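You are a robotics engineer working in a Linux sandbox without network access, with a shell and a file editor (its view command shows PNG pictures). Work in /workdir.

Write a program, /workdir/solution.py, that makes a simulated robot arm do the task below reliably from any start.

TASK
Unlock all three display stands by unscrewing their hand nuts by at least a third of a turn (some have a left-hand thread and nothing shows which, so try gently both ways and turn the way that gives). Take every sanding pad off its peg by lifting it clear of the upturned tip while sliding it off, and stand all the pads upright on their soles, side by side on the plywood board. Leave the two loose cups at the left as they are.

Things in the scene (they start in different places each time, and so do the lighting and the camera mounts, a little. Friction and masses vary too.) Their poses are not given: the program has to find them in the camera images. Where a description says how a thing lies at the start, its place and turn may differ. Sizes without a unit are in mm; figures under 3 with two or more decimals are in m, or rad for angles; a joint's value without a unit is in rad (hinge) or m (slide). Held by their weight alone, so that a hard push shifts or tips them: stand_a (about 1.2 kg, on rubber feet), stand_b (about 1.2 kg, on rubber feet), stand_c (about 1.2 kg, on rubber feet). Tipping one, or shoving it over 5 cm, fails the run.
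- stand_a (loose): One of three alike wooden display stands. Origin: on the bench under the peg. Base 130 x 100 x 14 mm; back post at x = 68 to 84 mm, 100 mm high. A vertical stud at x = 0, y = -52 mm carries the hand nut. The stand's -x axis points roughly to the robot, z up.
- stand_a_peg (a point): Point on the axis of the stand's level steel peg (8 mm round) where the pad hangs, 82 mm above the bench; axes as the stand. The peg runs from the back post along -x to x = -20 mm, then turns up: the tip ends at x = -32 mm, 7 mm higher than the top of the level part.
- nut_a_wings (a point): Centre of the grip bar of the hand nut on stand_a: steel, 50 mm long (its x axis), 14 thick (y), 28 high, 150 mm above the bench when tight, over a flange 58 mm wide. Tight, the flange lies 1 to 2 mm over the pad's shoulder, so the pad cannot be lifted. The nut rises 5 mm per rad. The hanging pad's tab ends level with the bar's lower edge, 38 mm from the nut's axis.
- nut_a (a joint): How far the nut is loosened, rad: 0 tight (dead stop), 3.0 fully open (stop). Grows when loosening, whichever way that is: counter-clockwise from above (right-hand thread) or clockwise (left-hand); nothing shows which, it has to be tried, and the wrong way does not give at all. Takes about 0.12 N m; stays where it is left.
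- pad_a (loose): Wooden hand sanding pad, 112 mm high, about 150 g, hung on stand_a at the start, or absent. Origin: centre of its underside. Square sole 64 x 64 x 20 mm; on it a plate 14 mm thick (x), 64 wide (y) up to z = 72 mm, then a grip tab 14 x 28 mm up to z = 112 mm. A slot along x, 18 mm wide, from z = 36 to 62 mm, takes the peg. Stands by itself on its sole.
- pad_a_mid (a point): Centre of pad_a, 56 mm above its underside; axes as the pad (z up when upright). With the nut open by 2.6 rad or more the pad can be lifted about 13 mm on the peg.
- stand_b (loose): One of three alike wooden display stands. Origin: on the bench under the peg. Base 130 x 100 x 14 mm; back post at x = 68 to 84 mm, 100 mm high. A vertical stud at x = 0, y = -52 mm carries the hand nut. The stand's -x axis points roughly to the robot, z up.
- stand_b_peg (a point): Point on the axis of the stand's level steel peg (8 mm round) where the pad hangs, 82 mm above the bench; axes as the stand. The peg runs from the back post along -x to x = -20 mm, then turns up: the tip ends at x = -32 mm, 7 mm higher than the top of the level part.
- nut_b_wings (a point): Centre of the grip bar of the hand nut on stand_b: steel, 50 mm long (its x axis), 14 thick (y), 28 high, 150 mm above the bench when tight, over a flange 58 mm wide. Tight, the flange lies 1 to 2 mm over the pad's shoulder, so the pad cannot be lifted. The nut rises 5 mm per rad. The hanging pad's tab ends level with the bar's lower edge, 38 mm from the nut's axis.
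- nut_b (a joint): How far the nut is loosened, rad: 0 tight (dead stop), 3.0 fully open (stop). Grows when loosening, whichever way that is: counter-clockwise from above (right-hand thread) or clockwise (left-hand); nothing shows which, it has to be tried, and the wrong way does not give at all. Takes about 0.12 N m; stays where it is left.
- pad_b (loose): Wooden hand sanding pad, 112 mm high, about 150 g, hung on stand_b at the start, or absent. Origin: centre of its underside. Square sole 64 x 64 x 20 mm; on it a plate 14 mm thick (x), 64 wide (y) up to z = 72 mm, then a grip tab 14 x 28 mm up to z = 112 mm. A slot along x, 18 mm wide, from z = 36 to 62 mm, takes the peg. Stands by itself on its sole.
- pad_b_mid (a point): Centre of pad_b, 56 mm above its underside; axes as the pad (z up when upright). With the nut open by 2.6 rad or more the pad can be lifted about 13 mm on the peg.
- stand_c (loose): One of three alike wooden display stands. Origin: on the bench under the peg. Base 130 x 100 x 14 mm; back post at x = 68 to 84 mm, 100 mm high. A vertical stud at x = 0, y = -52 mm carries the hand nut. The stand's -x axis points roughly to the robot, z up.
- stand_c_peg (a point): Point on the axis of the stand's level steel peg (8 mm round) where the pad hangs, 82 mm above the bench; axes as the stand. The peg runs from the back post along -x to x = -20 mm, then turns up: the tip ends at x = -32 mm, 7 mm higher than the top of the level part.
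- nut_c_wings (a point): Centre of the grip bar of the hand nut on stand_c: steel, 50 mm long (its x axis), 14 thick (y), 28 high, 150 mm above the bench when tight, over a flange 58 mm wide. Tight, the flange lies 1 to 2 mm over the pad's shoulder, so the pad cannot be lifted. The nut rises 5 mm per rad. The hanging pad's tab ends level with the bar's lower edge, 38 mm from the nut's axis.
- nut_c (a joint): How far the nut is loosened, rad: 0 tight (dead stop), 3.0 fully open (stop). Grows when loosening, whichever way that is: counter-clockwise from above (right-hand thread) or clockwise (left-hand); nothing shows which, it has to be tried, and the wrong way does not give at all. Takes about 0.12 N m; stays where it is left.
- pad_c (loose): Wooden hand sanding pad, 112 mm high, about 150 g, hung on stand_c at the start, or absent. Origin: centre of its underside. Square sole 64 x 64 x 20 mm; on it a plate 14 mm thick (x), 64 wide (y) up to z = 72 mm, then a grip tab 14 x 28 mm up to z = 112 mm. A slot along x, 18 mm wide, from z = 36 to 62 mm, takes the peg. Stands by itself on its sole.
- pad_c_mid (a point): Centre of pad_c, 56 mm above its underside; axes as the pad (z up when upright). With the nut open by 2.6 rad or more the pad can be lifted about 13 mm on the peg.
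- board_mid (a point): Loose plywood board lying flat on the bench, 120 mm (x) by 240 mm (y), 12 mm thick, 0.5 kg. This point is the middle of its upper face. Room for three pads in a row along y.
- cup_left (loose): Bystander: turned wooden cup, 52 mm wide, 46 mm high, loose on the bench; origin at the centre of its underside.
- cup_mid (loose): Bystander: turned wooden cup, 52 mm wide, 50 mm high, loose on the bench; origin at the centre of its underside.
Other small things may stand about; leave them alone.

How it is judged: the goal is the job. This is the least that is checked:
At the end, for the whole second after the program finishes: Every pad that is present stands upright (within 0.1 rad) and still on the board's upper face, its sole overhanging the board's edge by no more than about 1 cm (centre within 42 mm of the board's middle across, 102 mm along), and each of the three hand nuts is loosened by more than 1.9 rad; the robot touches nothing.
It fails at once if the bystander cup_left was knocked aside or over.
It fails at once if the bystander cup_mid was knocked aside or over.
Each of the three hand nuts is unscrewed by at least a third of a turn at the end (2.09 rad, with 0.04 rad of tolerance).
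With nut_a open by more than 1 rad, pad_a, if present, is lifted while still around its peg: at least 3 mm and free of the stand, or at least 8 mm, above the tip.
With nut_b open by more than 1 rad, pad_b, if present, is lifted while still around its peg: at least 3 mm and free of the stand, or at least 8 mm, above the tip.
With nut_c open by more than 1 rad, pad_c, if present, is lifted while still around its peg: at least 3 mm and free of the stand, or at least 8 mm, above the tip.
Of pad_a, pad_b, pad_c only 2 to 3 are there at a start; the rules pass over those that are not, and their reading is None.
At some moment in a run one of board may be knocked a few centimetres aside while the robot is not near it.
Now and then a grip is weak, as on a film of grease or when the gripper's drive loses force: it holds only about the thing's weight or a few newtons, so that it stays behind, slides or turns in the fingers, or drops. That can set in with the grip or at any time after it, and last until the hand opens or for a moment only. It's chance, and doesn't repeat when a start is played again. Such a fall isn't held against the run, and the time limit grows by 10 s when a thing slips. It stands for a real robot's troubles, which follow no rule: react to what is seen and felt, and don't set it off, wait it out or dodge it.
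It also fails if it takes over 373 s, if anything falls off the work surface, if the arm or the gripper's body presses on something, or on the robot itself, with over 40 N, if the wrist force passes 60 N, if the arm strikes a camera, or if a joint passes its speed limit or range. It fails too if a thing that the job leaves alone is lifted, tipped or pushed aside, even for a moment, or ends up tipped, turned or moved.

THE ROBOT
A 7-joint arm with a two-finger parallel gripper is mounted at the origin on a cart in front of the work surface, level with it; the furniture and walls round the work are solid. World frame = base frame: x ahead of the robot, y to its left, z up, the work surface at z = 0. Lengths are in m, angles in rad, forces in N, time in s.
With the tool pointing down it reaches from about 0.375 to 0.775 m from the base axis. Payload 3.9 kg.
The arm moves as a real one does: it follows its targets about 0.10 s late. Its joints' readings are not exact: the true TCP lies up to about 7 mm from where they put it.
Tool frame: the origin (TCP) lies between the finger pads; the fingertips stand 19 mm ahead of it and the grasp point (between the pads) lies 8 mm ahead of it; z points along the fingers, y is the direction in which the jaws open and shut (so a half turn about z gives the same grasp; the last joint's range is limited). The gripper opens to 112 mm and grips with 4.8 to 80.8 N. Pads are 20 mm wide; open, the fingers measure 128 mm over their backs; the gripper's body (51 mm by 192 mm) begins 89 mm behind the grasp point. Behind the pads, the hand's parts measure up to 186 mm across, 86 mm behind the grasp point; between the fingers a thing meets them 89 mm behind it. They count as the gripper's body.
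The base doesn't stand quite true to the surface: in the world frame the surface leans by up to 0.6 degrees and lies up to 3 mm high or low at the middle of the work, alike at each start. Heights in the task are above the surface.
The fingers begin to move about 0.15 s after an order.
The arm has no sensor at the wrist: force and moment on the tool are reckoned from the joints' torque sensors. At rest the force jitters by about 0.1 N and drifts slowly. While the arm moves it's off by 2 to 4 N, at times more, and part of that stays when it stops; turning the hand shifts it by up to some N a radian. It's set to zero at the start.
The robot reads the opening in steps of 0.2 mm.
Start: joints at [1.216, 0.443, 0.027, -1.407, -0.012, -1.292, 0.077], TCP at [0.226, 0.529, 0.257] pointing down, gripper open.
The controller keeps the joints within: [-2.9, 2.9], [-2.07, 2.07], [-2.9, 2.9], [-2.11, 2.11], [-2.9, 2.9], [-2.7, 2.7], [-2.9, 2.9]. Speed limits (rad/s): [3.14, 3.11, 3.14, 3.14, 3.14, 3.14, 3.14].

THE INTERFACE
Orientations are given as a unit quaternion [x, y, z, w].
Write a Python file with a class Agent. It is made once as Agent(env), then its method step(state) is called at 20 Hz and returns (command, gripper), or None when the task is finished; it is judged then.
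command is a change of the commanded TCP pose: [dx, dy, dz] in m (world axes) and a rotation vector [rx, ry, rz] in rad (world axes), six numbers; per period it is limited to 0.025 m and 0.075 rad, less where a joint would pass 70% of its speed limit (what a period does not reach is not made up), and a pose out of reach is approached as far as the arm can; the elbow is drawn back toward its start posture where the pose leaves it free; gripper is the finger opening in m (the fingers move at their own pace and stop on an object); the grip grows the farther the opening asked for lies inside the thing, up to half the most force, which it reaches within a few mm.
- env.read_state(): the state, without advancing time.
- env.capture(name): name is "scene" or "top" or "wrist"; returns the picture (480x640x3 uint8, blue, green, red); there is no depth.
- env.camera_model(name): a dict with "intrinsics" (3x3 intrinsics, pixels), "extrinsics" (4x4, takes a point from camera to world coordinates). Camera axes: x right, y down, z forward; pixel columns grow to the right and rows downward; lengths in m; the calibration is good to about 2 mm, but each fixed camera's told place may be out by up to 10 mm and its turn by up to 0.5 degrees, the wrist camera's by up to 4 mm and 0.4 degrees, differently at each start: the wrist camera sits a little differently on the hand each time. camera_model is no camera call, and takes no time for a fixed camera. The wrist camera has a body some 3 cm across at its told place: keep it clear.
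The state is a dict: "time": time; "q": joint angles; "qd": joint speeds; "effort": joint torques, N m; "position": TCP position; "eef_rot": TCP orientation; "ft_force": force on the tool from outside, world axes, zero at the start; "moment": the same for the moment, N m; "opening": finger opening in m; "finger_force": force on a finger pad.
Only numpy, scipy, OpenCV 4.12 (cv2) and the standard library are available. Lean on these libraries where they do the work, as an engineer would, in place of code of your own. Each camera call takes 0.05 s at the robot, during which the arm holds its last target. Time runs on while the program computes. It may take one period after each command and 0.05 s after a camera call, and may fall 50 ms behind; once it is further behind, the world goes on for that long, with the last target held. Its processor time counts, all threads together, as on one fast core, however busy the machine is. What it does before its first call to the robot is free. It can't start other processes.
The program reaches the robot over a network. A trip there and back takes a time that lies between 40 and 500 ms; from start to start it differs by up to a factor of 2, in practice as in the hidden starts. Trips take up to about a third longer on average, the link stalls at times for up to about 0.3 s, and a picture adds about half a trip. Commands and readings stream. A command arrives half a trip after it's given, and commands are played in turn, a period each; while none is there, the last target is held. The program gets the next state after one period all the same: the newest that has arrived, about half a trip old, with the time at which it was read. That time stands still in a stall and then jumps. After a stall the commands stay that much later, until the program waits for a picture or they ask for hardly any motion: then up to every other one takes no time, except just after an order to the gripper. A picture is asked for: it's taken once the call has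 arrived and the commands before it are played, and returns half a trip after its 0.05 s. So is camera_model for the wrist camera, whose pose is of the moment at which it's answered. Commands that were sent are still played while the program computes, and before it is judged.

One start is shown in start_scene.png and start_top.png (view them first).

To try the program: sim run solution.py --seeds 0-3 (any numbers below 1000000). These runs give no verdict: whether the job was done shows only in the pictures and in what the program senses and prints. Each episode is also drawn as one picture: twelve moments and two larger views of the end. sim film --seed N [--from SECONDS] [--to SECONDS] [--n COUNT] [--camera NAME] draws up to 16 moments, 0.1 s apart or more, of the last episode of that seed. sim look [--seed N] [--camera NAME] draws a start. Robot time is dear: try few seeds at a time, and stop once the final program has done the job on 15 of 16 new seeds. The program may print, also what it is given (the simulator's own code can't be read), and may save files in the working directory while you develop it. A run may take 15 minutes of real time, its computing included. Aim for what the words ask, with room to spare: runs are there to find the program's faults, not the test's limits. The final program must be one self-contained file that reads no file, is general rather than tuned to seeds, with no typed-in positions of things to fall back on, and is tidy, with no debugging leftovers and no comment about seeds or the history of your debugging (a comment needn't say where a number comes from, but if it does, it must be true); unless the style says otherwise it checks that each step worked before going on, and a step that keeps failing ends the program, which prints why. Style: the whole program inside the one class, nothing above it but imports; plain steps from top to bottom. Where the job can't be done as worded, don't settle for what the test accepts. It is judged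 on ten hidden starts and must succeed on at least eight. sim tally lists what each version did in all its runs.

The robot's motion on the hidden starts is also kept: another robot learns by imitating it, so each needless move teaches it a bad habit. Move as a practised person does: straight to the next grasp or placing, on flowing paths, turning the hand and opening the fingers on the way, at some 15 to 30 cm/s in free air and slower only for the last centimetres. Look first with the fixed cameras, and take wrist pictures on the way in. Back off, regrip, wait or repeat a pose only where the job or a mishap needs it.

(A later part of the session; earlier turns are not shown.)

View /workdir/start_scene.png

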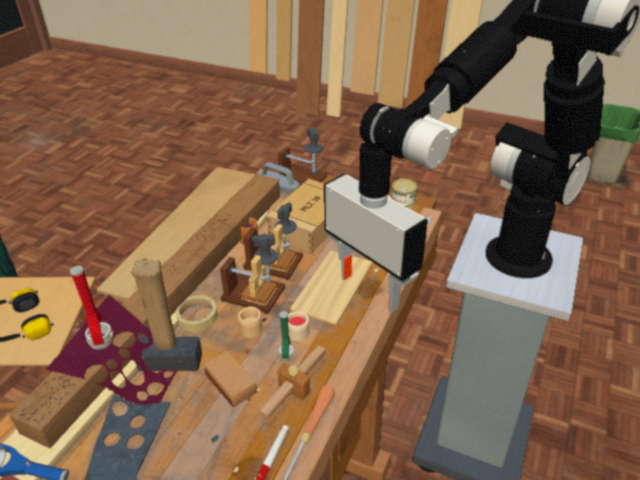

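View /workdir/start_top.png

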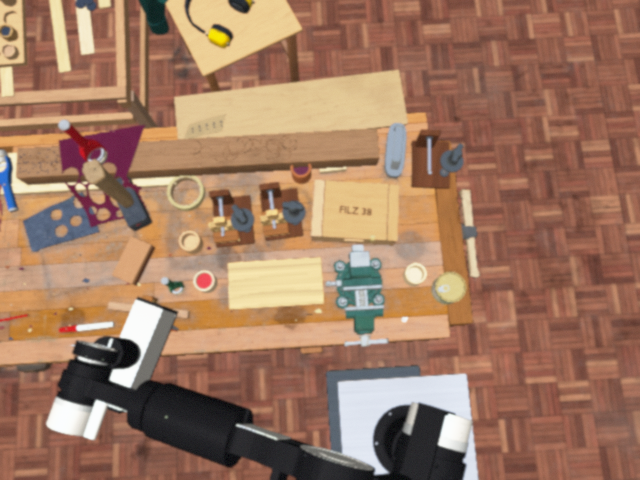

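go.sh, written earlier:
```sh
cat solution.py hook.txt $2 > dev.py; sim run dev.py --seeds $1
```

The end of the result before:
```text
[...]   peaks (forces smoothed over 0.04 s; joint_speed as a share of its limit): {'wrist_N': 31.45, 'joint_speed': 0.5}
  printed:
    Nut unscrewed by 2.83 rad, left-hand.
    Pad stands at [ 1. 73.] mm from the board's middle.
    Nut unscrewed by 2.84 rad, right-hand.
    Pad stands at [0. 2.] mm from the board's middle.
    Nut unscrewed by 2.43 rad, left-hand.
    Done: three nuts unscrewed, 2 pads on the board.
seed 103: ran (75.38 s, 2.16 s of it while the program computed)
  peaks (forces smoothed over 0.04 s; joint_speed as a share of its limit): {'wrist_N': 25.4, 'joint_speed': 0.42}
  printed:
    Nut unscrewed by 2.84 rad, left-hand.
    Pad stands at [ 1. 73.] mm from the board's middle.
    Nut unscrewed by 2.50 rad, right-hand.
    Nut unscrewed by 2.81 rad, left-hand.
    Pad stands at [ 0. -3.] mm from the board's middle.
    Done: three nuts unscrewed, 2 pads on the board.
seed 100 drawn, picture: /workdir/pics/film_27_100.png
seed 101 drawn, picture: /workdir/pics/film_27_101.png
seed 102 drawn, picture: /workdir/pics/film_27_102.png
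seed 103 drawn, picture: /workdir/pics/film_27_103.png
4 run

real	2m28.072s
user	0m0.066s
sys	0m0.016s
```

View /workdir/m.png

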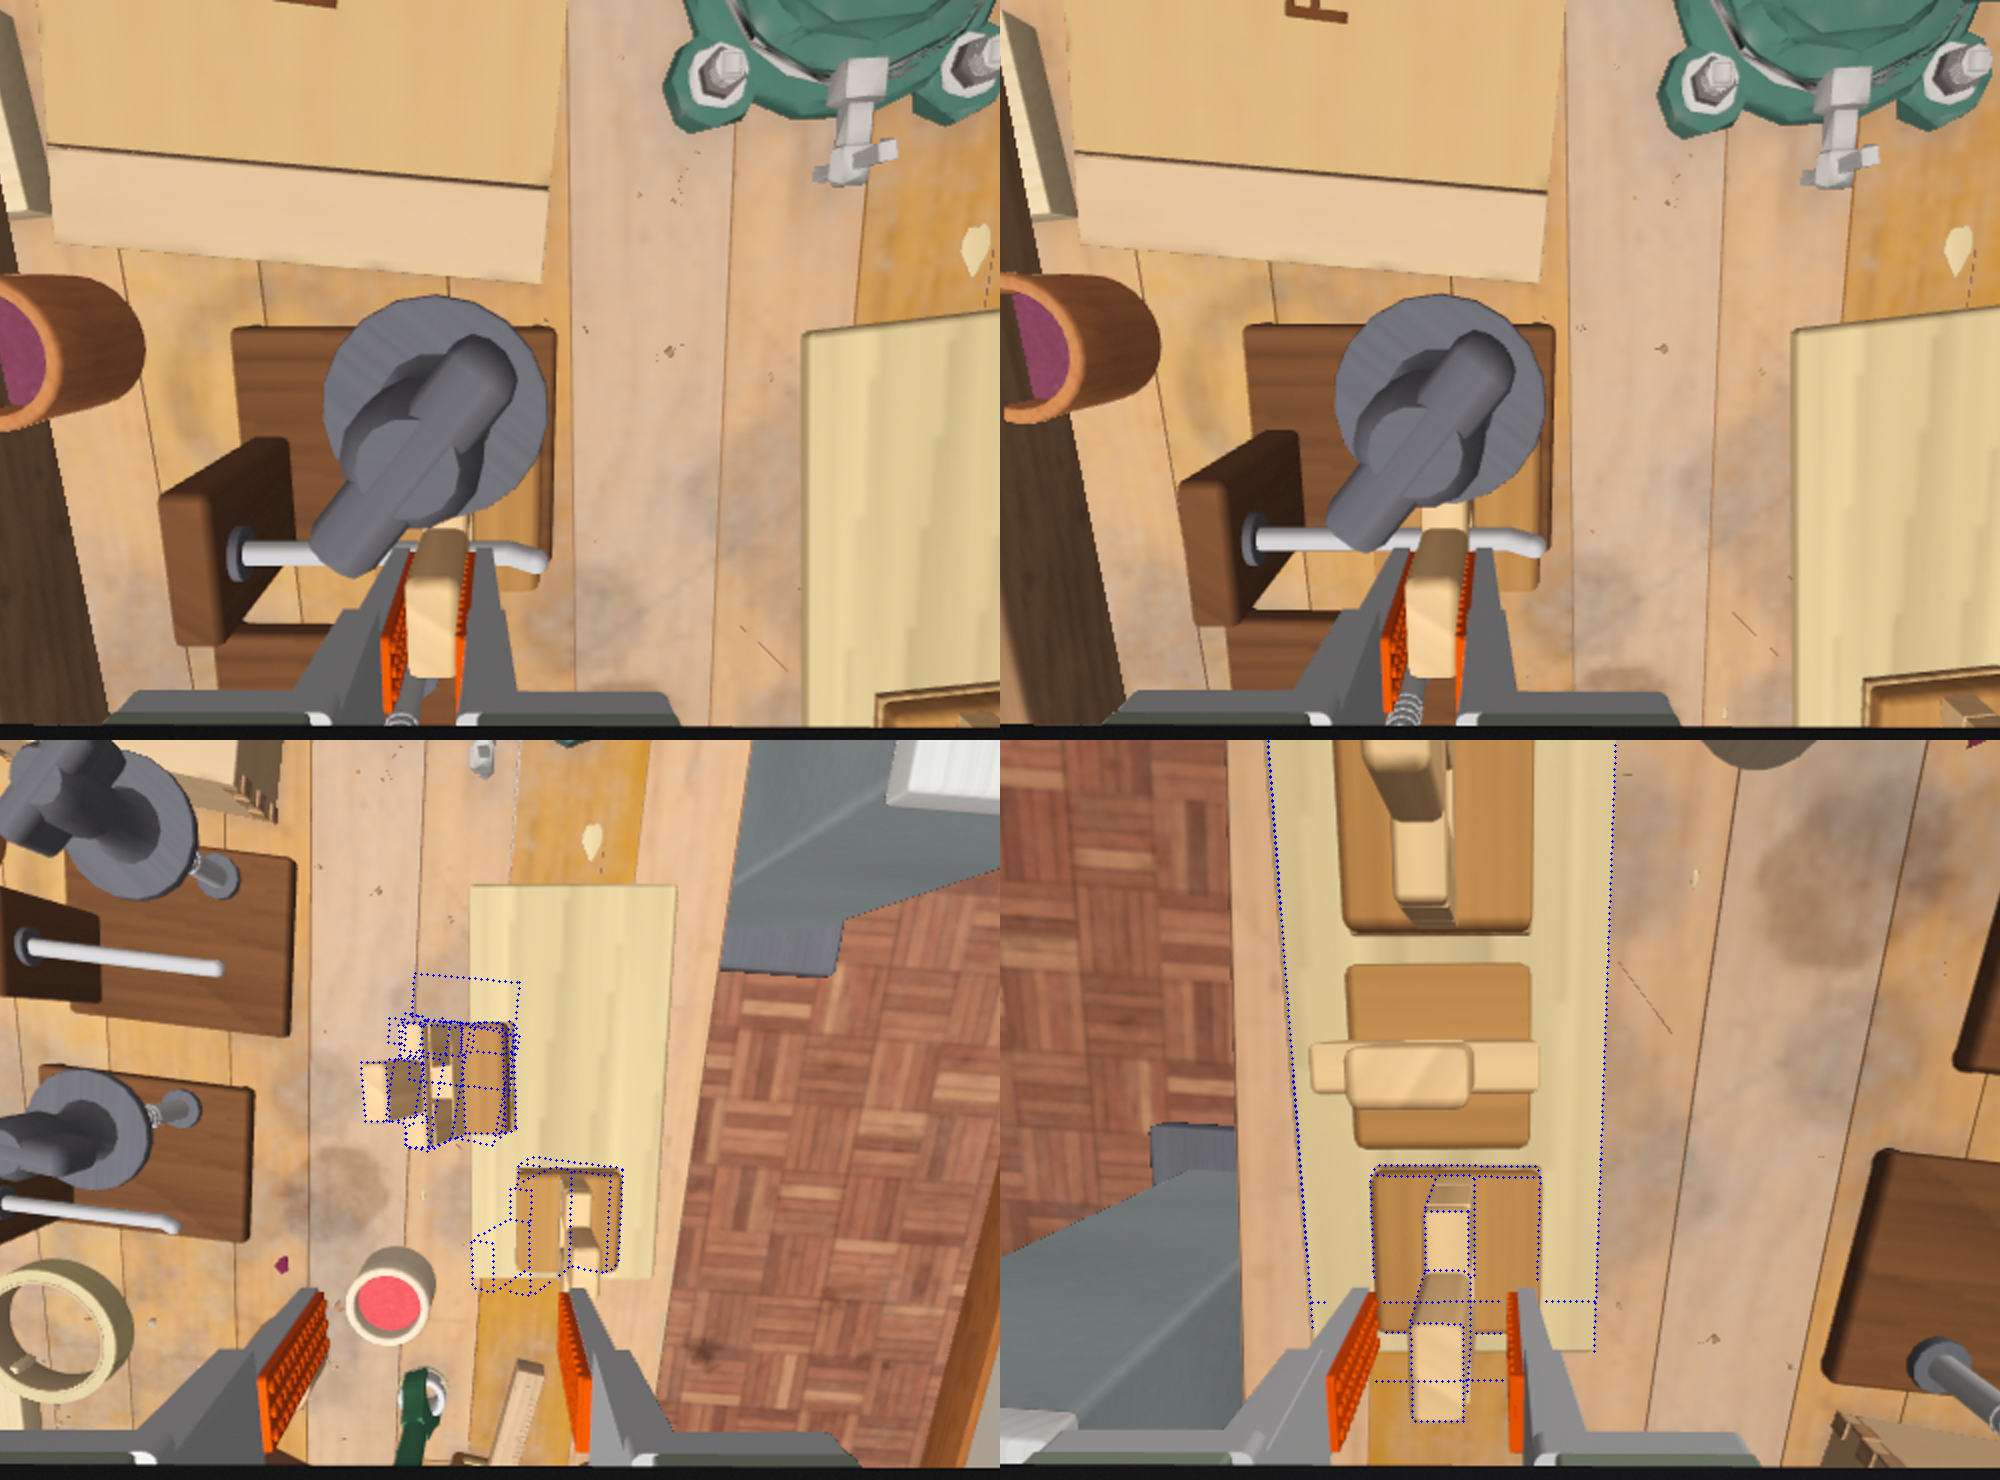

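```bash
cd /workdir && cat solution.py
```

```bash
cd /workdir && cat hook.txt go.sh show.py off.py ed.py; ls -t d | head -30; sim tally
```

```text
import itertools
from types import SimpleNamespace

import cv2
import numpy as np
from scipy.optimize import least_squares
from scipy.spatial.distance import cdist
from scipy.spatial.transform import Rotation


class Agent:
    """Unscrews the three hand nuts and stands the sanding pads in a row on the board.

    A pose is [x, y, z, lean about x, lean about y, yaw about the leaning axis]; the hand points down at no lean.
    Things are found by fitting the outlines of their convex parts to the edges in a picture.
    """

    PERIOD = 0.05
    FAST, NEAR, SLOW = 0.25, 0.10, 0.04  # m/s
    TURN_SPEED = 1.4                     # rad/s
    WRIST_RANGE = 2.82                   # usable range of the last joint
    NUT_RISE = 0.005                     # m per rad
    NUT_GRIP = (0, -0.052, 0.163)        # TCP in the stand's frame on a tight nut
    OVER_NUTS = 0.212                    # TCP height at which the fingers pass over open nuts
    PAD_HANG = 0.024                     # height of a hanging pad's sole
    PAD_GRIP = 0.098                     # TCP above the sole of a gripped pad
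    PAD_LIFT = 0.0112                    # between the peg's tip and the opened flange
    LOW_CARRY, HIGH_CARRY = 0.07, 0.188  # height of the sole over cups, and over tall things
    ROW = (0.073, 0.002, -0.069)         # places along the board
    LYING = 0.5                          # tilt beyond which a pad counts as fallen over
    JAWS_OPEN, JAWS_WIDE = 0.038, 0.068
    LOOSE, GENTLE, FIRM = 0.0001, 0.0003, 0.004  # how far inside a thing the jaws are sent
    # Blue, green, red weights under which a material is brighter than what surrounds it.
    CONTRAST = {"steel": (1, 0, -1), "stand": (0, -1, 0), "rubber": (0, -2, 1), "board": (0, 1.5, -0.7)}

    def __init__(self, env):
        cv2.setNumThreads(1)
        self.env = env
        self.build_shapes()
        self.cameras = {name: env.camera_model(name) for name in ("top", "wrist")}
        self.trips, self.loads = [], []
        self.placed = {}  # place in the row: pose of its pad in the board's frame
        self.jaws = self.width = 0
        self.script = self.run()

    def step(self, state):
        self.state = state
        self.loads.append(np.r_[state["ft_force"], state["moment"]])
        if self.holding():
            self.last_held = np.array(state["position"])
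        try:
            return next(self.script, None)
        except RuntimeError as reason:
            print("Stopped:", reason)
            return None

    # ---------------------------------------------------------------- the job

    def run(self):
        self.target, self.jaws = self.hand(), self.state["opening"]
        self.survey()
        self.calibrate_wrist_camera()
        for stand in self.stands:
            yield from self.approach_nut(stand)
            yield from self.unscrew(stand)
            if stand.pad is not None:
                place = self.ROW[len(self.placed)]
                yield from self.take_off_peg(stand, place)
                yield from self.bring_to_board(place)
        yield from self.tidy_row()
        yield from self.move((self.raised(self.target, self.OVER_NUTS), self.FAST))
        print(f"Done: three nuts unscrewed, {len(self.placed)} pads on the board.")

    def survey(self):
        """Find the stands, nearest first, and the board with the top camera."""
        view = self.picture("top")
        self.stands = sorted(self.find_stands(view), key=lambda s: np.linalg.norm(s.pose[:2] - self.target[:2]))
        self.board = self.find_board(view)

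    def calibrate_wrist_camera(self):
        """Correct the wrist camera's told place by where it sees the finger pads."""
        told = np.array(self.cameras["wrist"]["extrinsics"])
        self.mount = np.linalg.inv(self.matrix(self.hand())) @ told
        view = self.picture("wrist")
        view.covers = []
        rubber = self.box((-9.1, 0, -18.5), (9.1, 2.9, 33.5)) + (0, self.state["opening"] / 2, 0)

        def pads(shift):
            return [("rubber", self.apply(self.hand(), rubber * (1, side, 1) + shift)) for side in (1, -1)]

        shift, match = self.fit([view], pads, np.zeros(3), [0.01] * 3, reaches=(14, 10, 6, 3, 2))
        if match < 0.6:
            raise RuntimeError("the wrist camera does not see the fingers")
        self.mount[:3, 3] -= shift

    def approach_nut(self, stand):
        """Go above the nut and measure stand, nut and pad from there."""
        self.jaws = self.JAWS_OPEN
        yield from self.move(*self.arc_to(self.raised(self.nut_grasp(stand), self.OVER_NUTS)))
        for _ in range(3):
            view = yield from self.look()
            if self.locate_stand(view, stand, span=0.03) > 0.6:
                break
        else:
            raise RuntimeError("a stand is not recognised from close by")
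        stand.pad = self.hanging_pad(view, stand)
        if stand is self.stands[0]:  # the first close look also gives the bench's height
            self.board[2] += stand.pose[2]

    def unscrew(self, stand):
        """Turn the nut open, taking a new hold when the wrist runs out of range or the grip fails."""
        for _ in range(7):
            grasp = self.nut_grasp(stand)
            yield from self.move((self.raised(grasp, self.target[2] - 0.02), self.NEAR), (grasp, self.NEAR))
            yield from self.settle()
            yield from self.grip_nut()
            if self.holding() and not stand.thread:
                yield from self.try_both_ways(stand)
            if self.holding() and stand.thread:
                yield from self.turn_nut(stand)
            yield from self.release(self.JAWS_OPEN if self.holding() else self.JAWS_WIDE)
            view = yield from self.look()
            self.measure_nut(view, stand)
            if abs(stand.turned) >= self.turn_wanted(stand) - 0.25:
                print(f"Nut unscrewed by {abs(stand.turned):.2f} rad, {'right' if stand.thread > 0 else 'left'}-hand.")
                return
            if abs(self.nut_grasp(stand)[5] - self.target[5]) > 0.3:
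                yield from self.release(self.JAWS_WIDE)
        raise RuntimeError("a nut does not come loose")

    def grip_nut(self):
        """Close on the bar while sinking slowly, so as not to pull the stand off its feet."""
        self.width, self.jaws = 0.014, 0.014 - self.GENTLE
        for _ in range(self.lag() + 30):
            if self.state["opening"] > 0.02:
                self.tare()
            elif self.state["finger_force"] > 5 and self.load()[2] > 1:
                return
            yield self.command(self.shifted(self.target, (0, 0, -0.0001)))

    def try_both_ways(self, stand):
        """Nudge the gripped nut, changing sense when it does not give, until it turns and the stand stays."""
        def blocked():
            return -sense * self.load()[5] - self.NUT_RISE * self.load()[2] > 0.3

        sense, nudge = 1 if self.state["q"][6] > 0 else -1, 0.085
        for attempt in range(5):
            facing, gained = stand.pose[5], max(0, sense * stand.turned)
            nudged = self.pressing() + (0, 0, self.NUT_RISE * nudge, 0, 0, sense * nudge)
            yield from self.move((nudged, self.SLOW), turn_speed=0.3)
            yield from self.settle(stop=blocked)
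            if not self.holding() or self.state["opening"] > 0.0147:  # the bar has prised the jaws apart
                return
            if attempt or not blocked():
                if self.track_stand(self.picture("wrist"), stand) < 0.7:
                    return
                stand.turned = self.nearest(self.hand()[5] - stand.pose[5] - stand.bar, 0)
            stayed = sense * (stand.pose[5] - facing) < 0.35 * nudge
            if sense * stand.turned > (0.062 if stayed else 0.09):
                stand.thread = sense
                return
            giving = sense * stand.turned > gained + 0.03 and (sense * stand.turned > 0.05 or not blocked())
            sense, nudge = (sense, 0.07) if giving else (-sense, 0.17)

    def pressing(self):
        """The target, set so that the hand rests lightly on the gripped nut."""
        depth = np.interp(self.load()[2], (-8, 0, 8, 24), (0.002, 0.0014, 0.0008, -0.0005))
        return np.r_[self.target[:2], self.hand()[2] - depth, self.target[3:]]

    def turn_nut(self, stand):
        """Follow the thread as far as the wrist allows. A light press keeps the stand from turning along."""
        turn = min(self.turn_wanted(stand) - abs(stand.turned), self.WRIST_RANGE + stand.thread * self.state["q"][6])
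        start = self.pressing()
        end = start + (0, 0, self.NUT_RISE * turn, 0, 0, stand.thread * turn)
        start[2] -= np.interp(self.load()[2], (14, 22), (0.0015, 0))
        give = pulling = 0
        for pose in self.path((start, self.NEAR), (end, self.NEAR)):
            press, torque = self.load()[[2, 5]]
            give += np.interp(press, (-10, 3, 15, 35), (-0.00015, 0, 0, 0.0001))
            pulling = pulling + 1 if press < -8 else 0
            if not self.holding() or press > 40 or abs(torque) > 0.9 or pulling > self.lag() + 6:
                break
            yield self.command(self.shifted(pose, (0, 0, give)))
        stand.turned += self.target[5] - start[5]
        yield from self.hold(1)

    def take_off_peg(self, stand, place):
        """Lift the pad and slide it off, taking a new hold if it stays behind."""
        yaw = self.handy_yaw(self.board[5] + np.pi / 2, self.apply(self.board, (0, place, 0)), spare=0.2)
        for _ in range(5):
            yaw = self.nearest(stand.pose[5] + np.pi / 2, yaw)
            grasp = np.r_[self.apply(stand.pose, stand.pad), 0.8 * stand.pose[3:5], yaw]
            if (yield from self.lift_on_peg(grasp)) and (yield from self.slide_off(stand)):
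                stand.pad = None
                return
            print("The pad did not come along; taking a new hold.")
            yield from self.release(self.JAWS_OPEN)
            view = yield from self.look()
            self.track_stand(view, stand)
            stand.pad = self.pad_on_peg(view, stand)
            if stand.pad is None:
                return
        raise RuntimeError("a pad does not come off its peg")

    def lift_on_peg(self, grasp):
        """Grip the tab and lift the pad higher than the peg's tip. Returns whether it is up and firmly held."""
        self.jaws = self.JAWS_OPEN
        way_in = [self.raised(pose, self.OVER_NUTS) for pose in (self.target, grasp)] + [self.raised(grasp, 0.175)]
        if np.linalg.norm(self.target[:2] - grasp[:2]) < 0.011:
            way_in = []
        yield from self.move(*((pose, self.FAST) for pose in way_in), (grasp, self.NEAR))
        yield from self.settle()
        self.width, self.jaws = 0.014, 0.014 - self.FIRM
        self.grip_view = yield from self.look(after=11)
        self.in_hand = np.array([0, 0, -self.PAD_GRIP, 0, 0, np.pi / 2])
        sag = (self.hand()[2] - grasp[2]) / 2
        yield from self.move((self.shifted(grasp, (0, 0, self.PAD_LIFT + sag)), self.SLOW))
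        view = yield from self.look()
        if self.holding() and self.state["finger_force"] > 20 and self.tab_stayed_put(view):
            return True
        yield from self.move((self.shifted(grasp, (0, 0, 0.003)), self.SLOW))
        return False

    def slide_off(self, stand):
        """Draw the lifted pad out from under the flange, then follow the upturn and rise above the cups."""
        def snagged_or_lost():
            return self.load()[:3] @ along > 7 or not self.holding()

        along = self.matrix(stand.pose)[:3, 0] * (1, 1, 0)
        start = self.shifted(self.target, along * (along @ (stand.pose - self.target)[:3]) - (0, 0, self.PAD_LIFT))
        way_out = ((0.028, self.PAD_LIFT, 0.06), (0.040, 0.025, 0.06), (0.050, 0.030, 0.08),
                   (0.069, 0.035, 0.1), (0.073, self.LOW_CARRY - self.PAD_HANG, 0.1))
        self.tare()
        return (yield from self.move(*((self.shifted(start, -slide * along + (0, 0, lift)), speed)
                                       for slide, lift, speed in way_out), stop=snagged_or_lost))

    def bring_to_board(self, place, pad=None):
        """Stand a pad on its place in the row, picking it up again if it falls or ends up askew."""
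        for _ in range(6):
            if not self.holding():
                yield from self.fetch(pad, place)
            yield from self.carry(place)
            pad = (yield from self.set_down()) if self.holding() else None
            if pad is not None:
                on_board = self.compose(self.inverse(self.board), pad)
                miss = np.abs(on_board[:3] - self.free_spot(place))
                if self.tilt(pad) < 0.09 and np.all(miss < (0.02, 0.012, 0.008)):
                    self.placed[place] = on_board
                    print(f"Pad stands at {np.round(on_board[:2] * 1000)} mm from the board's middle.")
                    return
            print("The pad is not in its place; fetching it.")
        raise RuntimeError("a pad cannot be stood on the board")

    def fetch(self, pad, place):
        """Take hold of a pad again; its pose is None if it has to be looked for."""
        if pad is None:
            pad = yield from self.find_fallen_pad()
        for stand in self.stands:
            tab = self.tab_on_peg(stand, pad)
            if tab is not None and stand.thread:
                stand.pad = tab
                yield from self.take_off_peg(stand, place)
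                return
        yield from self.pick_up(pad)

    def tidy_row(self):
        """Put back any pad that a knock on the board has slid near the edge."""
        if not self.near_board():
            guesses = [self.board + (0, 0, 0, 0, 0, turn) for turn in np.arange(-0.25, 0.26, 0.05)]
            _, board = self.search(self.picture("top"), self.board_parts, guesses, span=0.08, step=0.004)
            if np.linalg.norm(board[:2] - self.board[:2]) > 0.028:
                yield from self.view_board()
        slid = {place: pad[:2] - (0, place) for place, pad in self.placed.items()}
        if np.any(np.abs(list(slid.values())) > (0.032, 0.021)):
            for place in sorted(slid, key=lambda place: place * sum(slid.values())[1]):
                yield from self.bring_to_board(place, self.compose(self.board, self.placed.pop(place)))

    def view_board(self):
        """Look at the whole board from high above it."""
        height = self.HIGH_CARRY + self.PAD_GRIP + 0.04
        above = np.r_[self.board[:2], height, 0, 0, self.handy_yaw(self.board[5] + np.pi / 2, self.board)]
        yield from self.move(*self.arc_to(above, height))
        if not self.locate_board((yield from self.look())):
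            raise RuntimeError("the board is not to be seen")

    def carry(self, place):
        """Bring the pad down to its place, checking the board and the grip on the way in."""
        def dropped():
            return not self.holding()

        if not dropped() and not self.near_board():
            over = self.placing_pose(place, 0.03, self.HIGH_CARRY - 0.012)
< truncated lines 293-721 >
...ices in parts]))
        shown = cv2.remap(self.render(view, parts)[0], np.float32([middles]), None, cv2.INTER_NEAREST, borderValue=254)
        return match * self.scores(view, parts)[0] * np.all(shown < len(parts)), pose

    def along_sight(self, view, pad, distances):
        sight = self.apply(pad, (0, 0, 0.04)) - view.place[:3, 3]
        return [self.shifted(pad, distance * sight / np.linalg.norm(sight)) for distance in distances]

    def nudged_pad(self, pad, change):
        middle = self.apply(pad, (0, 0, 0.03))
        return self.compose(self.shifted(change, middle), self.shifted(pad, -middle))

    def fit_pad(self, views, pad, slack):
        x, match = self.fit(views, lambda x: self.pad_parts(self.nudged_pad(pad, x)), np.zeros(6), slack, (3, 2, 2))
        return self.nudged_pad(pad, x), match

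    def locate_pad(self, view, guesses, span):
        """The pose of a pad of known height near one of the guesses, or None."""
        _, pad = self.search(view, self.pad_parts, guesses, span)
        pad, match = self.fit_pad([view], pad, (0.01, 0.01, 0.0005, 0.05, 0.05, 0.1))
        return pad if match > 0.6 else None

    def find_board(self, view):
        """Try the board's outline on the yellowest board-sized patches within reach."""
        yellow = view.image[..., 1] / (view.image[..., 2] + 30)
        mean = cv2.blur(yellow, (70, 34))
        spread = np.sqrt(np.abs(cv2.blur(yellow ** 2, (70, 34)) - mean ** 2))
        points = self.peaks(view, mean - 1.5 * spread, 0.012)[:4]
        guesses = [np.r_[point, 0, 0, yaw] for point in points for yaw in np.arange(-0.3, 0.31, 0.075)]
        _, pose = self.search(view, self.board_parts, guesses, span=0.044, step=0.004)
        pose, match = self.fit([view], self.board_parts, pose, (0.02, 0.02, 1e-4, 1e-4, 1e-4, 0.2))
        if match < 0.5:
            raise RuntimeError("the top camera does not show the board")
        return pose

    def fit_board(self, view, pose):
        return self.fit([view], self.board_parts, pose, (0.02, 0.02, 0.001, 0.001, 0.001, 0.2), reaches=(6, 3, 2))

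    def locate_board(self, view):
        """Measure the board and the pads on it anew, as a knock shifts both. Returns whether it was seen."""
        for span, turns in ((0.015, (0,)), (0.081, np.arange(-0.25, 0.26, 0.05))):
            guesses = [self.board + (0, 0, 0, 0, 0, turn) for turn in turns]
            _, pose = self.search(view, self.board_parts, guesses, span, step=0.003)
            pose, match = self.fit_board(view, pose)
            axes = self.matrix(pose)[:3, :2].T
            scores = self.scores(view, self.board_parts(pose), 0.01 * np.r_[np.zeros((1, 3)), axes, -axes])
            if match > 0.6 and scores[1:].max() < 0.9 * scores[0]:  # edges pin it down both ways
                break
        else:
            return False
        pose[2:5] = self.board[2:5]
        knocked = np.abs(self.board_parts(pose)[0][1] - self.board_parts(self.board)[0][1]).max() > 0.006
        self.board = pose
        if knocked:
            for place, pad in self.placed.items():
                seen = self.locate_pad(view, [self.compose(pose, pad)], span=0.034)
                if seen is not None:
                    self.placed[place] = self.compose(self.inverse(pose), seen)
        return True

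    # ---------------------------------------------------------------- matching outlines to edges

    def search(self, view, parts, guesses, span, step=0.002):
        """Try each guessed pose up to span away over the bench. Returns the best score and pose."""
        steps = np.arange(-span, span + step / 2, step)
        shifts = np.stack(np.meshgrid(steps, steps, 0), -1).reshape(-1, 3)
        scores = np.array([self.scores(view, parts(pose), shifts) for pose in guesses])
        guess, shift = np.unravel_index(scores.argmax(), scores.shape)
        return scores.max(), self.shifted(guesses[guess], shifts[shift])

    def scores(self, view, parts, shifts=((0, 0, 0),), spacing=5):
        """Mean contrast across the outline, for each shift of the parts."""
        to_rays = view.place[:3, :3] @ view.lens.T
        total, count = np.zeros(len(shifts)), 10
        for edge in self.outline(view, parts, spacing):
            points = edge.blend @ parts[edge.part][1] - view.place[:3, 3]
            u, v, depth = np.float32(points @ to_rays).T[:, :, None] + np.float32(shifts @ to_rays).T[:, None]
            inner, outer = (cv2.remap(view.image, u / depth + off[:, :1], v / depth + off[:, 1:], cv2.INTER_NEAREST,
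                                      borderMode=cv2.BORDER_REPLICATE) for off in (-2 * edge.normals, 2 * edge.normals))
            contrast = np.clip(self.contrast(edge.material, inner - outer), -30, 30)
            if edge.material.startswith("pad"):  # only pale wood counts
                blue, green, red = cv2.split(inner)
                contrast *= (blue < 0.78 * red) & (green > 0.66 * red)
            total += contrast.sum(0)
            count += len(points)
        return total / count

    def fit(self, views, parts, guess, slack, reaches=(4, 3, 2)):
        """Adjust x, within about slack of the guess, until the outline of parts(x) lies on edges.

        Returns x and the match: the share of the outline that has an edge within 1.5 pixels.
        """
        x = guess = np.array(guess, float)
        for reach in reaches:
            edges = [(view, edge) for view in views for edge in self.outline(view, parts(x), spacing=3)]
            if not edges:
                return x, 0
            targets, seen = map(np.concatenate, zip(*(self.nearest_edges(view, edge, reach) for view, edge in edges)))
            normals = np.concatenate([edge.normals for _, edge in edges])

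            def misses(trial):
                model = parts(trial)
                pixels = np.concatenate([self.project(view, edge.blend @ model[edge.part][1]) for view, edge in edges])
                return seen * np.sum((pixels - targets) * normals, axis=1)

            def cost(trial):
                miss = misses(trial)
                return np.r_[miss / (1 + (4 * miss / reach) ** 2) ** 0.4, (trial - guess) / slack]

            x = least_squares(cost, x, x_scale=slack, max_nfev=5).x
        return x, np.mean(seen & (np.abs(misses(x)) < 1.5))

    def nearest_edges(self, view, edge, reach):
        """The strongest edge across each outline point, and whether there is one."""
        steps = np.arange(-reach - 0.5, reach + 0.6, 0.5)
        across = np.float32(edge.pixels[:, None] + edge.normals[:, None] * steps[:, None])
        profile = cv2.remap(view.image, across, None, cv2.INTER_LINEAR, borderMode=cv2.BORDER_REPLICATE)
        slope, steps = self.contrast(edge.material, profile[:, :-2] - profile[:, 2:]).clip(1e-6), steps[1:-1]
        peak = slope * (np.abs(steps - steps[slope.argmax(1), None]) < 1.1)
        return edge.pixels + edge.normals * (peak @ steps / peak.sum(1))[:, None], slope.max(1) > 6

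    def contrast(self, material, difference):
        if material in self.CONTRAST:
            return difference @ np.float32(self.CONTRAST[material])
        return np.abs(difference) @ np.float32((0.33, 0.33, 0.33))

    def outline(self, view, parts, spacing):
        """Visible points, with outward normals, on the border of each part against another material."""
        labels, hulls = self.render(view, parts)
        edges = []
        for index, ((material, vertices), (corners, ids)) in enumerate(zip(parts, hulls)):
            if material not in self.CONTRAST and not material.startswith("pad"):
                continue
            sides = np.roll(corners, -1, axis=0) - corners
            lengths = np.linalg.norm(sides, axis=1)
            ends = np.r_[0, np.cumsum(lengths)]
            share, side = np.modf(np.interp(np.arange(0, min(ends[-1] - 0.1, 3000), spacing), ends, range(len(ends))))
            side = side.astype(int)
            pixels = corners[side] + sides[side] * share[:, None]
            normals = sides[side, ::-1] * (1, -1) / lengths[side, None]
            across = pixels[:, None] + normals[:, None] * np.array([[-1.5], [2], [4]])
            found = cv2.remap(labels, across.astype(np.float32), None, cv2.INTER_NEAREST, borderValue=254)
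            behind = np.arange(256) == 255
            behind[:index] = [other != material for other, _ in parts[:index]]
            keep = np.flatnonzero((found[:, 0] == index) & behind[found[:, 1:]].all(1))
            if len(keep):
                blend, rows = np.zeros((len(keep), len(vertices))), np.arange(len(keep))
                blend[rows, ids[side[keep]]] = 1 - share[keep]
                blend[rows, np.roll(ids, -1)[side[keep]]] = share[keep]
                edges.append(SimpleNamespace(part=index, material=material, blend=blend,
                                             pixels=np.float32(pixels[keep]), normals=np.float32(normals[keep])))
        return edges

    def render(self, view, parts):
        """Paint the parts' indices, later ones on top; 255 is background, 254 the gripper's body."""
        labels, hulls = np.full(view.image.shape[:2], 255, np.uint8), []
        for index, (_, vertices) in enumerate(parts + view.covers):
            pixels = self.project(view, vertices).astype(np.float32)
            ids = cv2.convexHull(pixels, returnPoints=False)[:, 0]
            cv2.fillConvexPoly(labels, np.round(pixels[ids] * 16).astype(np.int32), index, shift=4)
            hulls.append((pixels[ids], ids))
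        labels[view.rows:] = 254
        return labels, hulls

    @staticmethod
    def hide(view, parts):
        """Ignore what these parts cover in a view."""
        view.covers = view.covers + parts

    @staticmethod
    def project(view, points):
        rays = (points - view.place[:3, 3]) @ view.place[:3, :3] @ view.lens.T
        return rays[:, :2] / rays[:, 2:].clip(0.02)

    @staticmethod
    def on_level(view, pixel, height):
        """The point at a given height that a pixel shows."""
        ray = view.place[:3, :3] @ np.linalg.solve(view.lens, (*pixel, 1))
        return view.place[:3, 3] + ray * (height - view.place[2, 3]) / ray[2]

    # ---------------------------------------------------------------- shapes (sizes in mm)

    def build_shapes(self):
        self.base_shape = self.box((-40, -68, 1), (90, 32, 14), 3)
        self.post_shape = self.box((68, -25, 10), (84, 25, 100), 3)
        self.peg_shape = self.cylinder(4, -20, 64)[:, (2, 0, 1)] + (0, 0, 0.082)
        self.stud_shape = [self.cylinder(*size) + (0, -0.052, 0) for size in ((11, 14, 18), (5, 14, 100))]
        self.nut_shape = [self.cylinder(28.8, 98.3, 103.7), self.cylinder(13.2, 100, 157),
                          self.box((-25, -7, 136), (25, 7, 164), 5)]
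        self.pad_shape = [self.box((-31.6, -31.6, 0), (31.6, 31.6, 20), 1.5), self.box((-7, -32, 20), (7, 32, 72), 1.5),
                          self.box((-7, -14, 72), (7, 14, 112), 2)]
        self.board_shape = self.box((-59, -119, -1), (59, 119, 0))
        self.finger_shape = [self.box((-11, -0.5, -20), (11, 9, 35)), self.box((-11, 2, 12), (11, 18, 75)),
                             self.box((-18, 10, 70), (18, 65, 80))]

    def stand_parts(self, pose, bar, opened, with_pad):
        """(material, vertices) of a stand from the bottom up; the pad only hides what is under it."""
        flange, hub, wings = self.nut_parts(np.zeros(6), bar, opened)
        sole, plate, tab = (("cover", part + (0, 0, self.PAD_HANG)) for part in self.pad_shape)
        parts = [("stand", self.base_shape), *(("stud", part) for part in self.stud_shape), sole,
                 ("steel", self.peg_shape), ("stand", self.post_shape), plate, flange, tab, hub, wings]
        frame = self.matrix(pose)
        return [(material, part @ frame[:3, :3].T + frame[:3, 3])
                for material, part in parts if with_pad or material != "cover"]

    def nut_parts(self, pose, bar, opened):
        nut = self.compose(pose, (0, -0.052, self.NUT_RISE * opened, 0, 0, bar))
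        return [("steel", self.apply(nut, part)) for part in self.nut_shape]

    def pad_parts(self, pose):
        """Sole, plate and tab, each followed by its brightly lit uppermost face."""
        frame = self.matrix(pose)
        axis = np.abs(frame[2, :3]).argmax()
        parts = []
        for index, block in enumerate(self.pad_shape):
            low, high = block.min(0) + 0.0006, block.max(0) - 0.0006
            face = np.clip(block, low, high)
            face[:, axis] = (high if frame[2, axis] > 0 else low)[axis]
            parts += [(f"pad block {index}", block), (f"pad face {index}", face)]
        return [(material, part @ frame[:3, :3].T + frame[:3, 3]) for material, part in parts]

    def board_parts(self, pose):
        return [("board", self.apply(pose, self.board_shape))]

    @staticmethod
    def box(low, high, rounding=0):
        low, high = np.array(low), np.array(high)
        bits = np.array(list(itertools.product((0, 1), repeat=3)))
        corner = (high - low) / 2 + rounding * (bits[1:] / np.linalg.norm(bits[1:], axis=1)[:, None] - 1)
        return np.unique(((low + high) / 2 + (2 * bits[:, None] - 1) * corner).reshape(-1, 3), axis=0) / 1000

    @staticmethod
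    def cylinder(radius, bottom, top):
        return np.array([(radius * np.cos(angle), radius * np.sin(angle), z)
                         for z in (bottom, top) for angle in np.arange(32) * np.pi / 16]) / 1000

    # ---------------------------------------------------------------- poses

    @staticmethod
    def matrix(pose):
        frame = np.eye(4)
        frame[:3, :3], frame[:3, 3] = Rotation.from_euler("XYZ", pose[3:]).as_matrix(), pose[:3]
        return frame

    @staticmethod
    def pose_of(frame):
        return np.r_[frame[:3, 3], Rotation.from_matrix(frame[:3, :3]).as_euler("XYZ")]

    def apply(self, pose, points):
        frame = self.matrix(pose)
        return points @ frame[:3, :3].T + frame[:3, 3]

    def compose(self, outer, inner):
        return self.pose_of(self.matrix(outer) @ self.matrix(inner))

    def inverse(self, pose):
        return self.pose_of(np.linalg.inv(self.matrix(pose)))

    def tipped(self, point, yaw, roll, pitch):
        """A pose turned by yaw, then pitched and rolled about its own axes."""
        angles = Rotation.from_euler("ZYX", (yaw, pitch, roll)).as_euler("XYZ")
        return np.r_[point, angles[:2], np.unwrap((yaw, angles[2]))[1]]

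    def tilt(self, pose):
        return np.arccos(np.clip(self.matrix(pose)[2, 2], -1, 1))

    @staticmethod
    def shifted(pose, offset):
        return np.r_[pose[:3] + offset, pose[3:]]

    @staticmethod
    def raised(pose, height):
        return np.r_[pose[:2], max(pose[2], height), pose[3:]]

    @staticmethod
    def nearest(angle, reference):
        """The angle, give or take half turns, closest to the reference."""
        return angle + np.pi * np.round((reference - angle) / np.pi)
```

```text

import pickle, sys, time, os
np.set_printoptions(precision=3,suppress=True,linewidth=200)
Base=Agent
class Agent(Base):
    def __init__(s,env):
        s.L=[];s.P=[];s.F=[];s.saved=0
        super().__init__(env);s.id='%d_%d'%(s.cameras['top']['extrinsics'][0,3]*1e5,time.time()%100000);print('ID',s.id)
    def where(s):
        g=s.script;n=[]
        while g is not None: n.append(g.__name__);g=g.gi_yieldfrom
        return '/'.join(n[1:])
    def step(s,st):
        try:o=super().step(st)
        except Exception:
            import traceback;print(traceback.format_exc());o=None
        s.L.append((st,s.target.copy(),s.jaws,s.where()))
        if o is None or st['ft_force'][2]>48 or ('pick_up' in s.L[-1][3] and len(s.P)>s.saved):
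            s.saved=len(s.P);pickle.dump((s.L,s.P,s.F,s.cameras,s.mount),open('/workdir/d/r%s.pkl'%s.id,'wb'));print('lag',s.lag(),{k:v[[0,1,5]] for k,v in s.placed.items()})
        return o
    def picture(s,c):
        v=super().picture(c);v.n=len(s.P);d=dict(vars(v));d['image']=v.image.astype('u1');d['st']=s.state;s.P.append(d);return v
    def fit(s,view,parts,*a,**k):
        x,m=super().fit(view,parts,*a,**k);view=view[-1];f=sys._getframe(1);n=f.f_code.co_name
        if n=='fit_pad': n=f.f_back.f_code.co_name
        if n=='refine_stand':
            n=f.f_back.f_code.co_name;n=f.f_back.f_back.f_code.co_name+'_t' if n=='track_stand' else n;st=f.f_locals['stand']
            if f.f_locals['level'] or f.f_locals['reaches']==(6,4) or n=='measure_nut_t': return x,m
            n+=' th%d'%st.thread+(str(s.load()[[0,1,2,5]].round(2)) if n[:3]=='try' else '')
        s.F.append((view.n,n,parts(x),x,m));print('%.1f #%d'%(s.state['time'],view.n),n,(x*1000).round(1),'%.2f'%m);return x,m
cat solution.py hook.txt $2 > dev.py; sim run dev.py --seeds $1
from off import *
import sys,os
f=sorted(glob.glob('d/r%s*'%sys.argv[1]),key=os.path.getmtime)[-1];L,P,F,C,M=pickle.load(open(f,'rb'));A=Agent(Env())
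if sys.argv[2]=='log':
    for st,t,j,w in L[::int(sys.argv[5])]:
        if float(sys.argv[3])<=st['time']<=float(sys.argv[4]):
            A.state=st;h=A.hand();print('%.2f'%st['time'],(h[:3]*1e3).round(1),'%.3f/%.3f z%.1f q7 %.2f'%(h[5],t[5],t[2]*1e3,st['q'][6]),'g %.1f %.0f'%(st['opening']*1e3,st['finger_force']),st['ft_force'].round(1),'%.2f'%st['moment'][2],w)
else:
    O=[]
    for n in map(int,sys.argv[2:]):
        v=SimpleNamespace(**P[n]);I=overlay(A,v,[],hand=False)
        for k,name,parts,x,m in F:
            if k==n:
                for e in A.outline(v,parts,3):
                    for q in e.pixels: cv2.circle(I,tuple(np.round(q*2+.5).astype(int).tolist()),1,(255,0,0),-1)
        O.append(I[:740,140:1140])
    if len(O)%2:O.append(O[0]*0)
    cv2.imwrite('m.png',np.vstack([np.hstack(O[i:i+2]) for i in range(0,len(O),2)]))
import pickle,glob,cv2,numpy as np,time
from solution import *
np.set_printoptions(precision=3,suppress=True,linewidth=200)
def overlay(A,view,parts,f=2,hand=True):
    I=cv2.resize(view.image.astype('u1'),None,fx=f,fy=f,interpolation=cv2.INTER_CUBIC)
    for e in A.outline(view,parts,2):
        for m in e.pixels: cv2.circle(I,tuple(np.round((m+.5)*f-.5).astype(int).tolist()),1,(255,0,0),-1)
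    if hand:
        for c,_ in A.render(view,[])[1]: cv2.polylines(I,[np.round((c+.5)*f).astype('i4')],True,(0,255,0))
        cv2.line(I,(0,view.rows*f),(640*f,view.rows*f),(0,255,0))
    return I
class Env:
    def __init__(s): s.D=pickle.load(open(glob.glob('d/start_*')[0],'rb'));s.im={k:s.D[k][0] for k in('top','scene','wrist')};s.st=s.D['st']
    def camera_model(s,n): return s.D[n][1]
    def capture(s,n): return s.im[n]
    def read_state(s): return s.st
s=open('solution.py').read()
def rep(a,b):
    global s
    assert s.count(a)==1,(s.count(a),a)
    s=s.replace(a,b)
def between(a,b,c):
    global s
    i=s.index(a);j=s.index(b,i);s=s[:i]+c+s[j:]
def save(): open('solution.py','w').write(s)
r18387_21771.pkl
r18389_21337.pkl
r20617_21338.pkl
fall.pkl
r19614_20948.pkl
r18372_20225.pkl
r18984_20224.pkl
r21094_19859.pkl
r20916_19859.pkl
r18372_19863.pkl
r19614_19541.pkl
r20644_19541.pkl
r56218_19346.pkl
r56218_19347.pkl
first.pkl
r56218_18721.pkl
r56218_18107.pkl
p2.pkl
p1.pkl
start_114292629.pkl
versions 1-2: 2 runs
version 3, p2.py: 1 runs, on seeds 0; peak wrist force 30 N, highest fall 0 mm, largest shift of a thing to be left alone 0 mm
version 4, dev.py: 1 runs, on seeds 0; peak wrist force 20 N, highest fall 1 mm, largest shift of a thing to be left alone 0 mm
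version 5, dev.py: 1 runs, on seeds 0; peak wrist force 36 N, highest fall 0 mm, largest shift of a thing to be left alone 0 mm
version 6, dev.py: 4 runs, on seeds 1-4; peak wrist force 31 N, highest fall 0 mm, largest shift of a thing to be left alone 0 mm
version 7, dev.py: 2 runs, on seeds 1-2; peak wrist force 46 N, highest fall 12 mm, largest shift of a thing to be left alone 0 mm
version 8, dev.py: 4 runs, on seeds 3-6; peak wrist force 62 N, highest fall 1 mm, largest shift of a thing to be left alone 12 mm
version 9, dev.py: 2 runs, on seeds 5-6; peak wrist force 24 N, highest fall 0 mm, largest shift of a thing to be left alone 21 mm
version 10, dev.py: 2 runs, on seeds 7-8; peak wrist force 64 N, highest fall 35 mm, largest shift of a thing to be left alone 0 mm
version 11, dev.py: 1 runs, on seeds 2; peak wrist force 32 N, highest fall 50 mm, largest shift of a thing to be left alone 0 mm
version 12, dev.py: 2 runs, on seeds 7-8; peak wrist force 50 N, highest fall 62 mm, largest shift of a thing to be left alone 0 mm
version 13, dev.py: 1 runs, on seeds 11; peak wrist force 27 N, highest fall 45 mm, largest shift of a thing to be left alone 0 mm
version 14, solution.py as it stands: 4 runs, on seeds 100-103; peak wrist force 31 N, highest fall 2 mm, largest shift of a thing to be left alone 0 mm
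```

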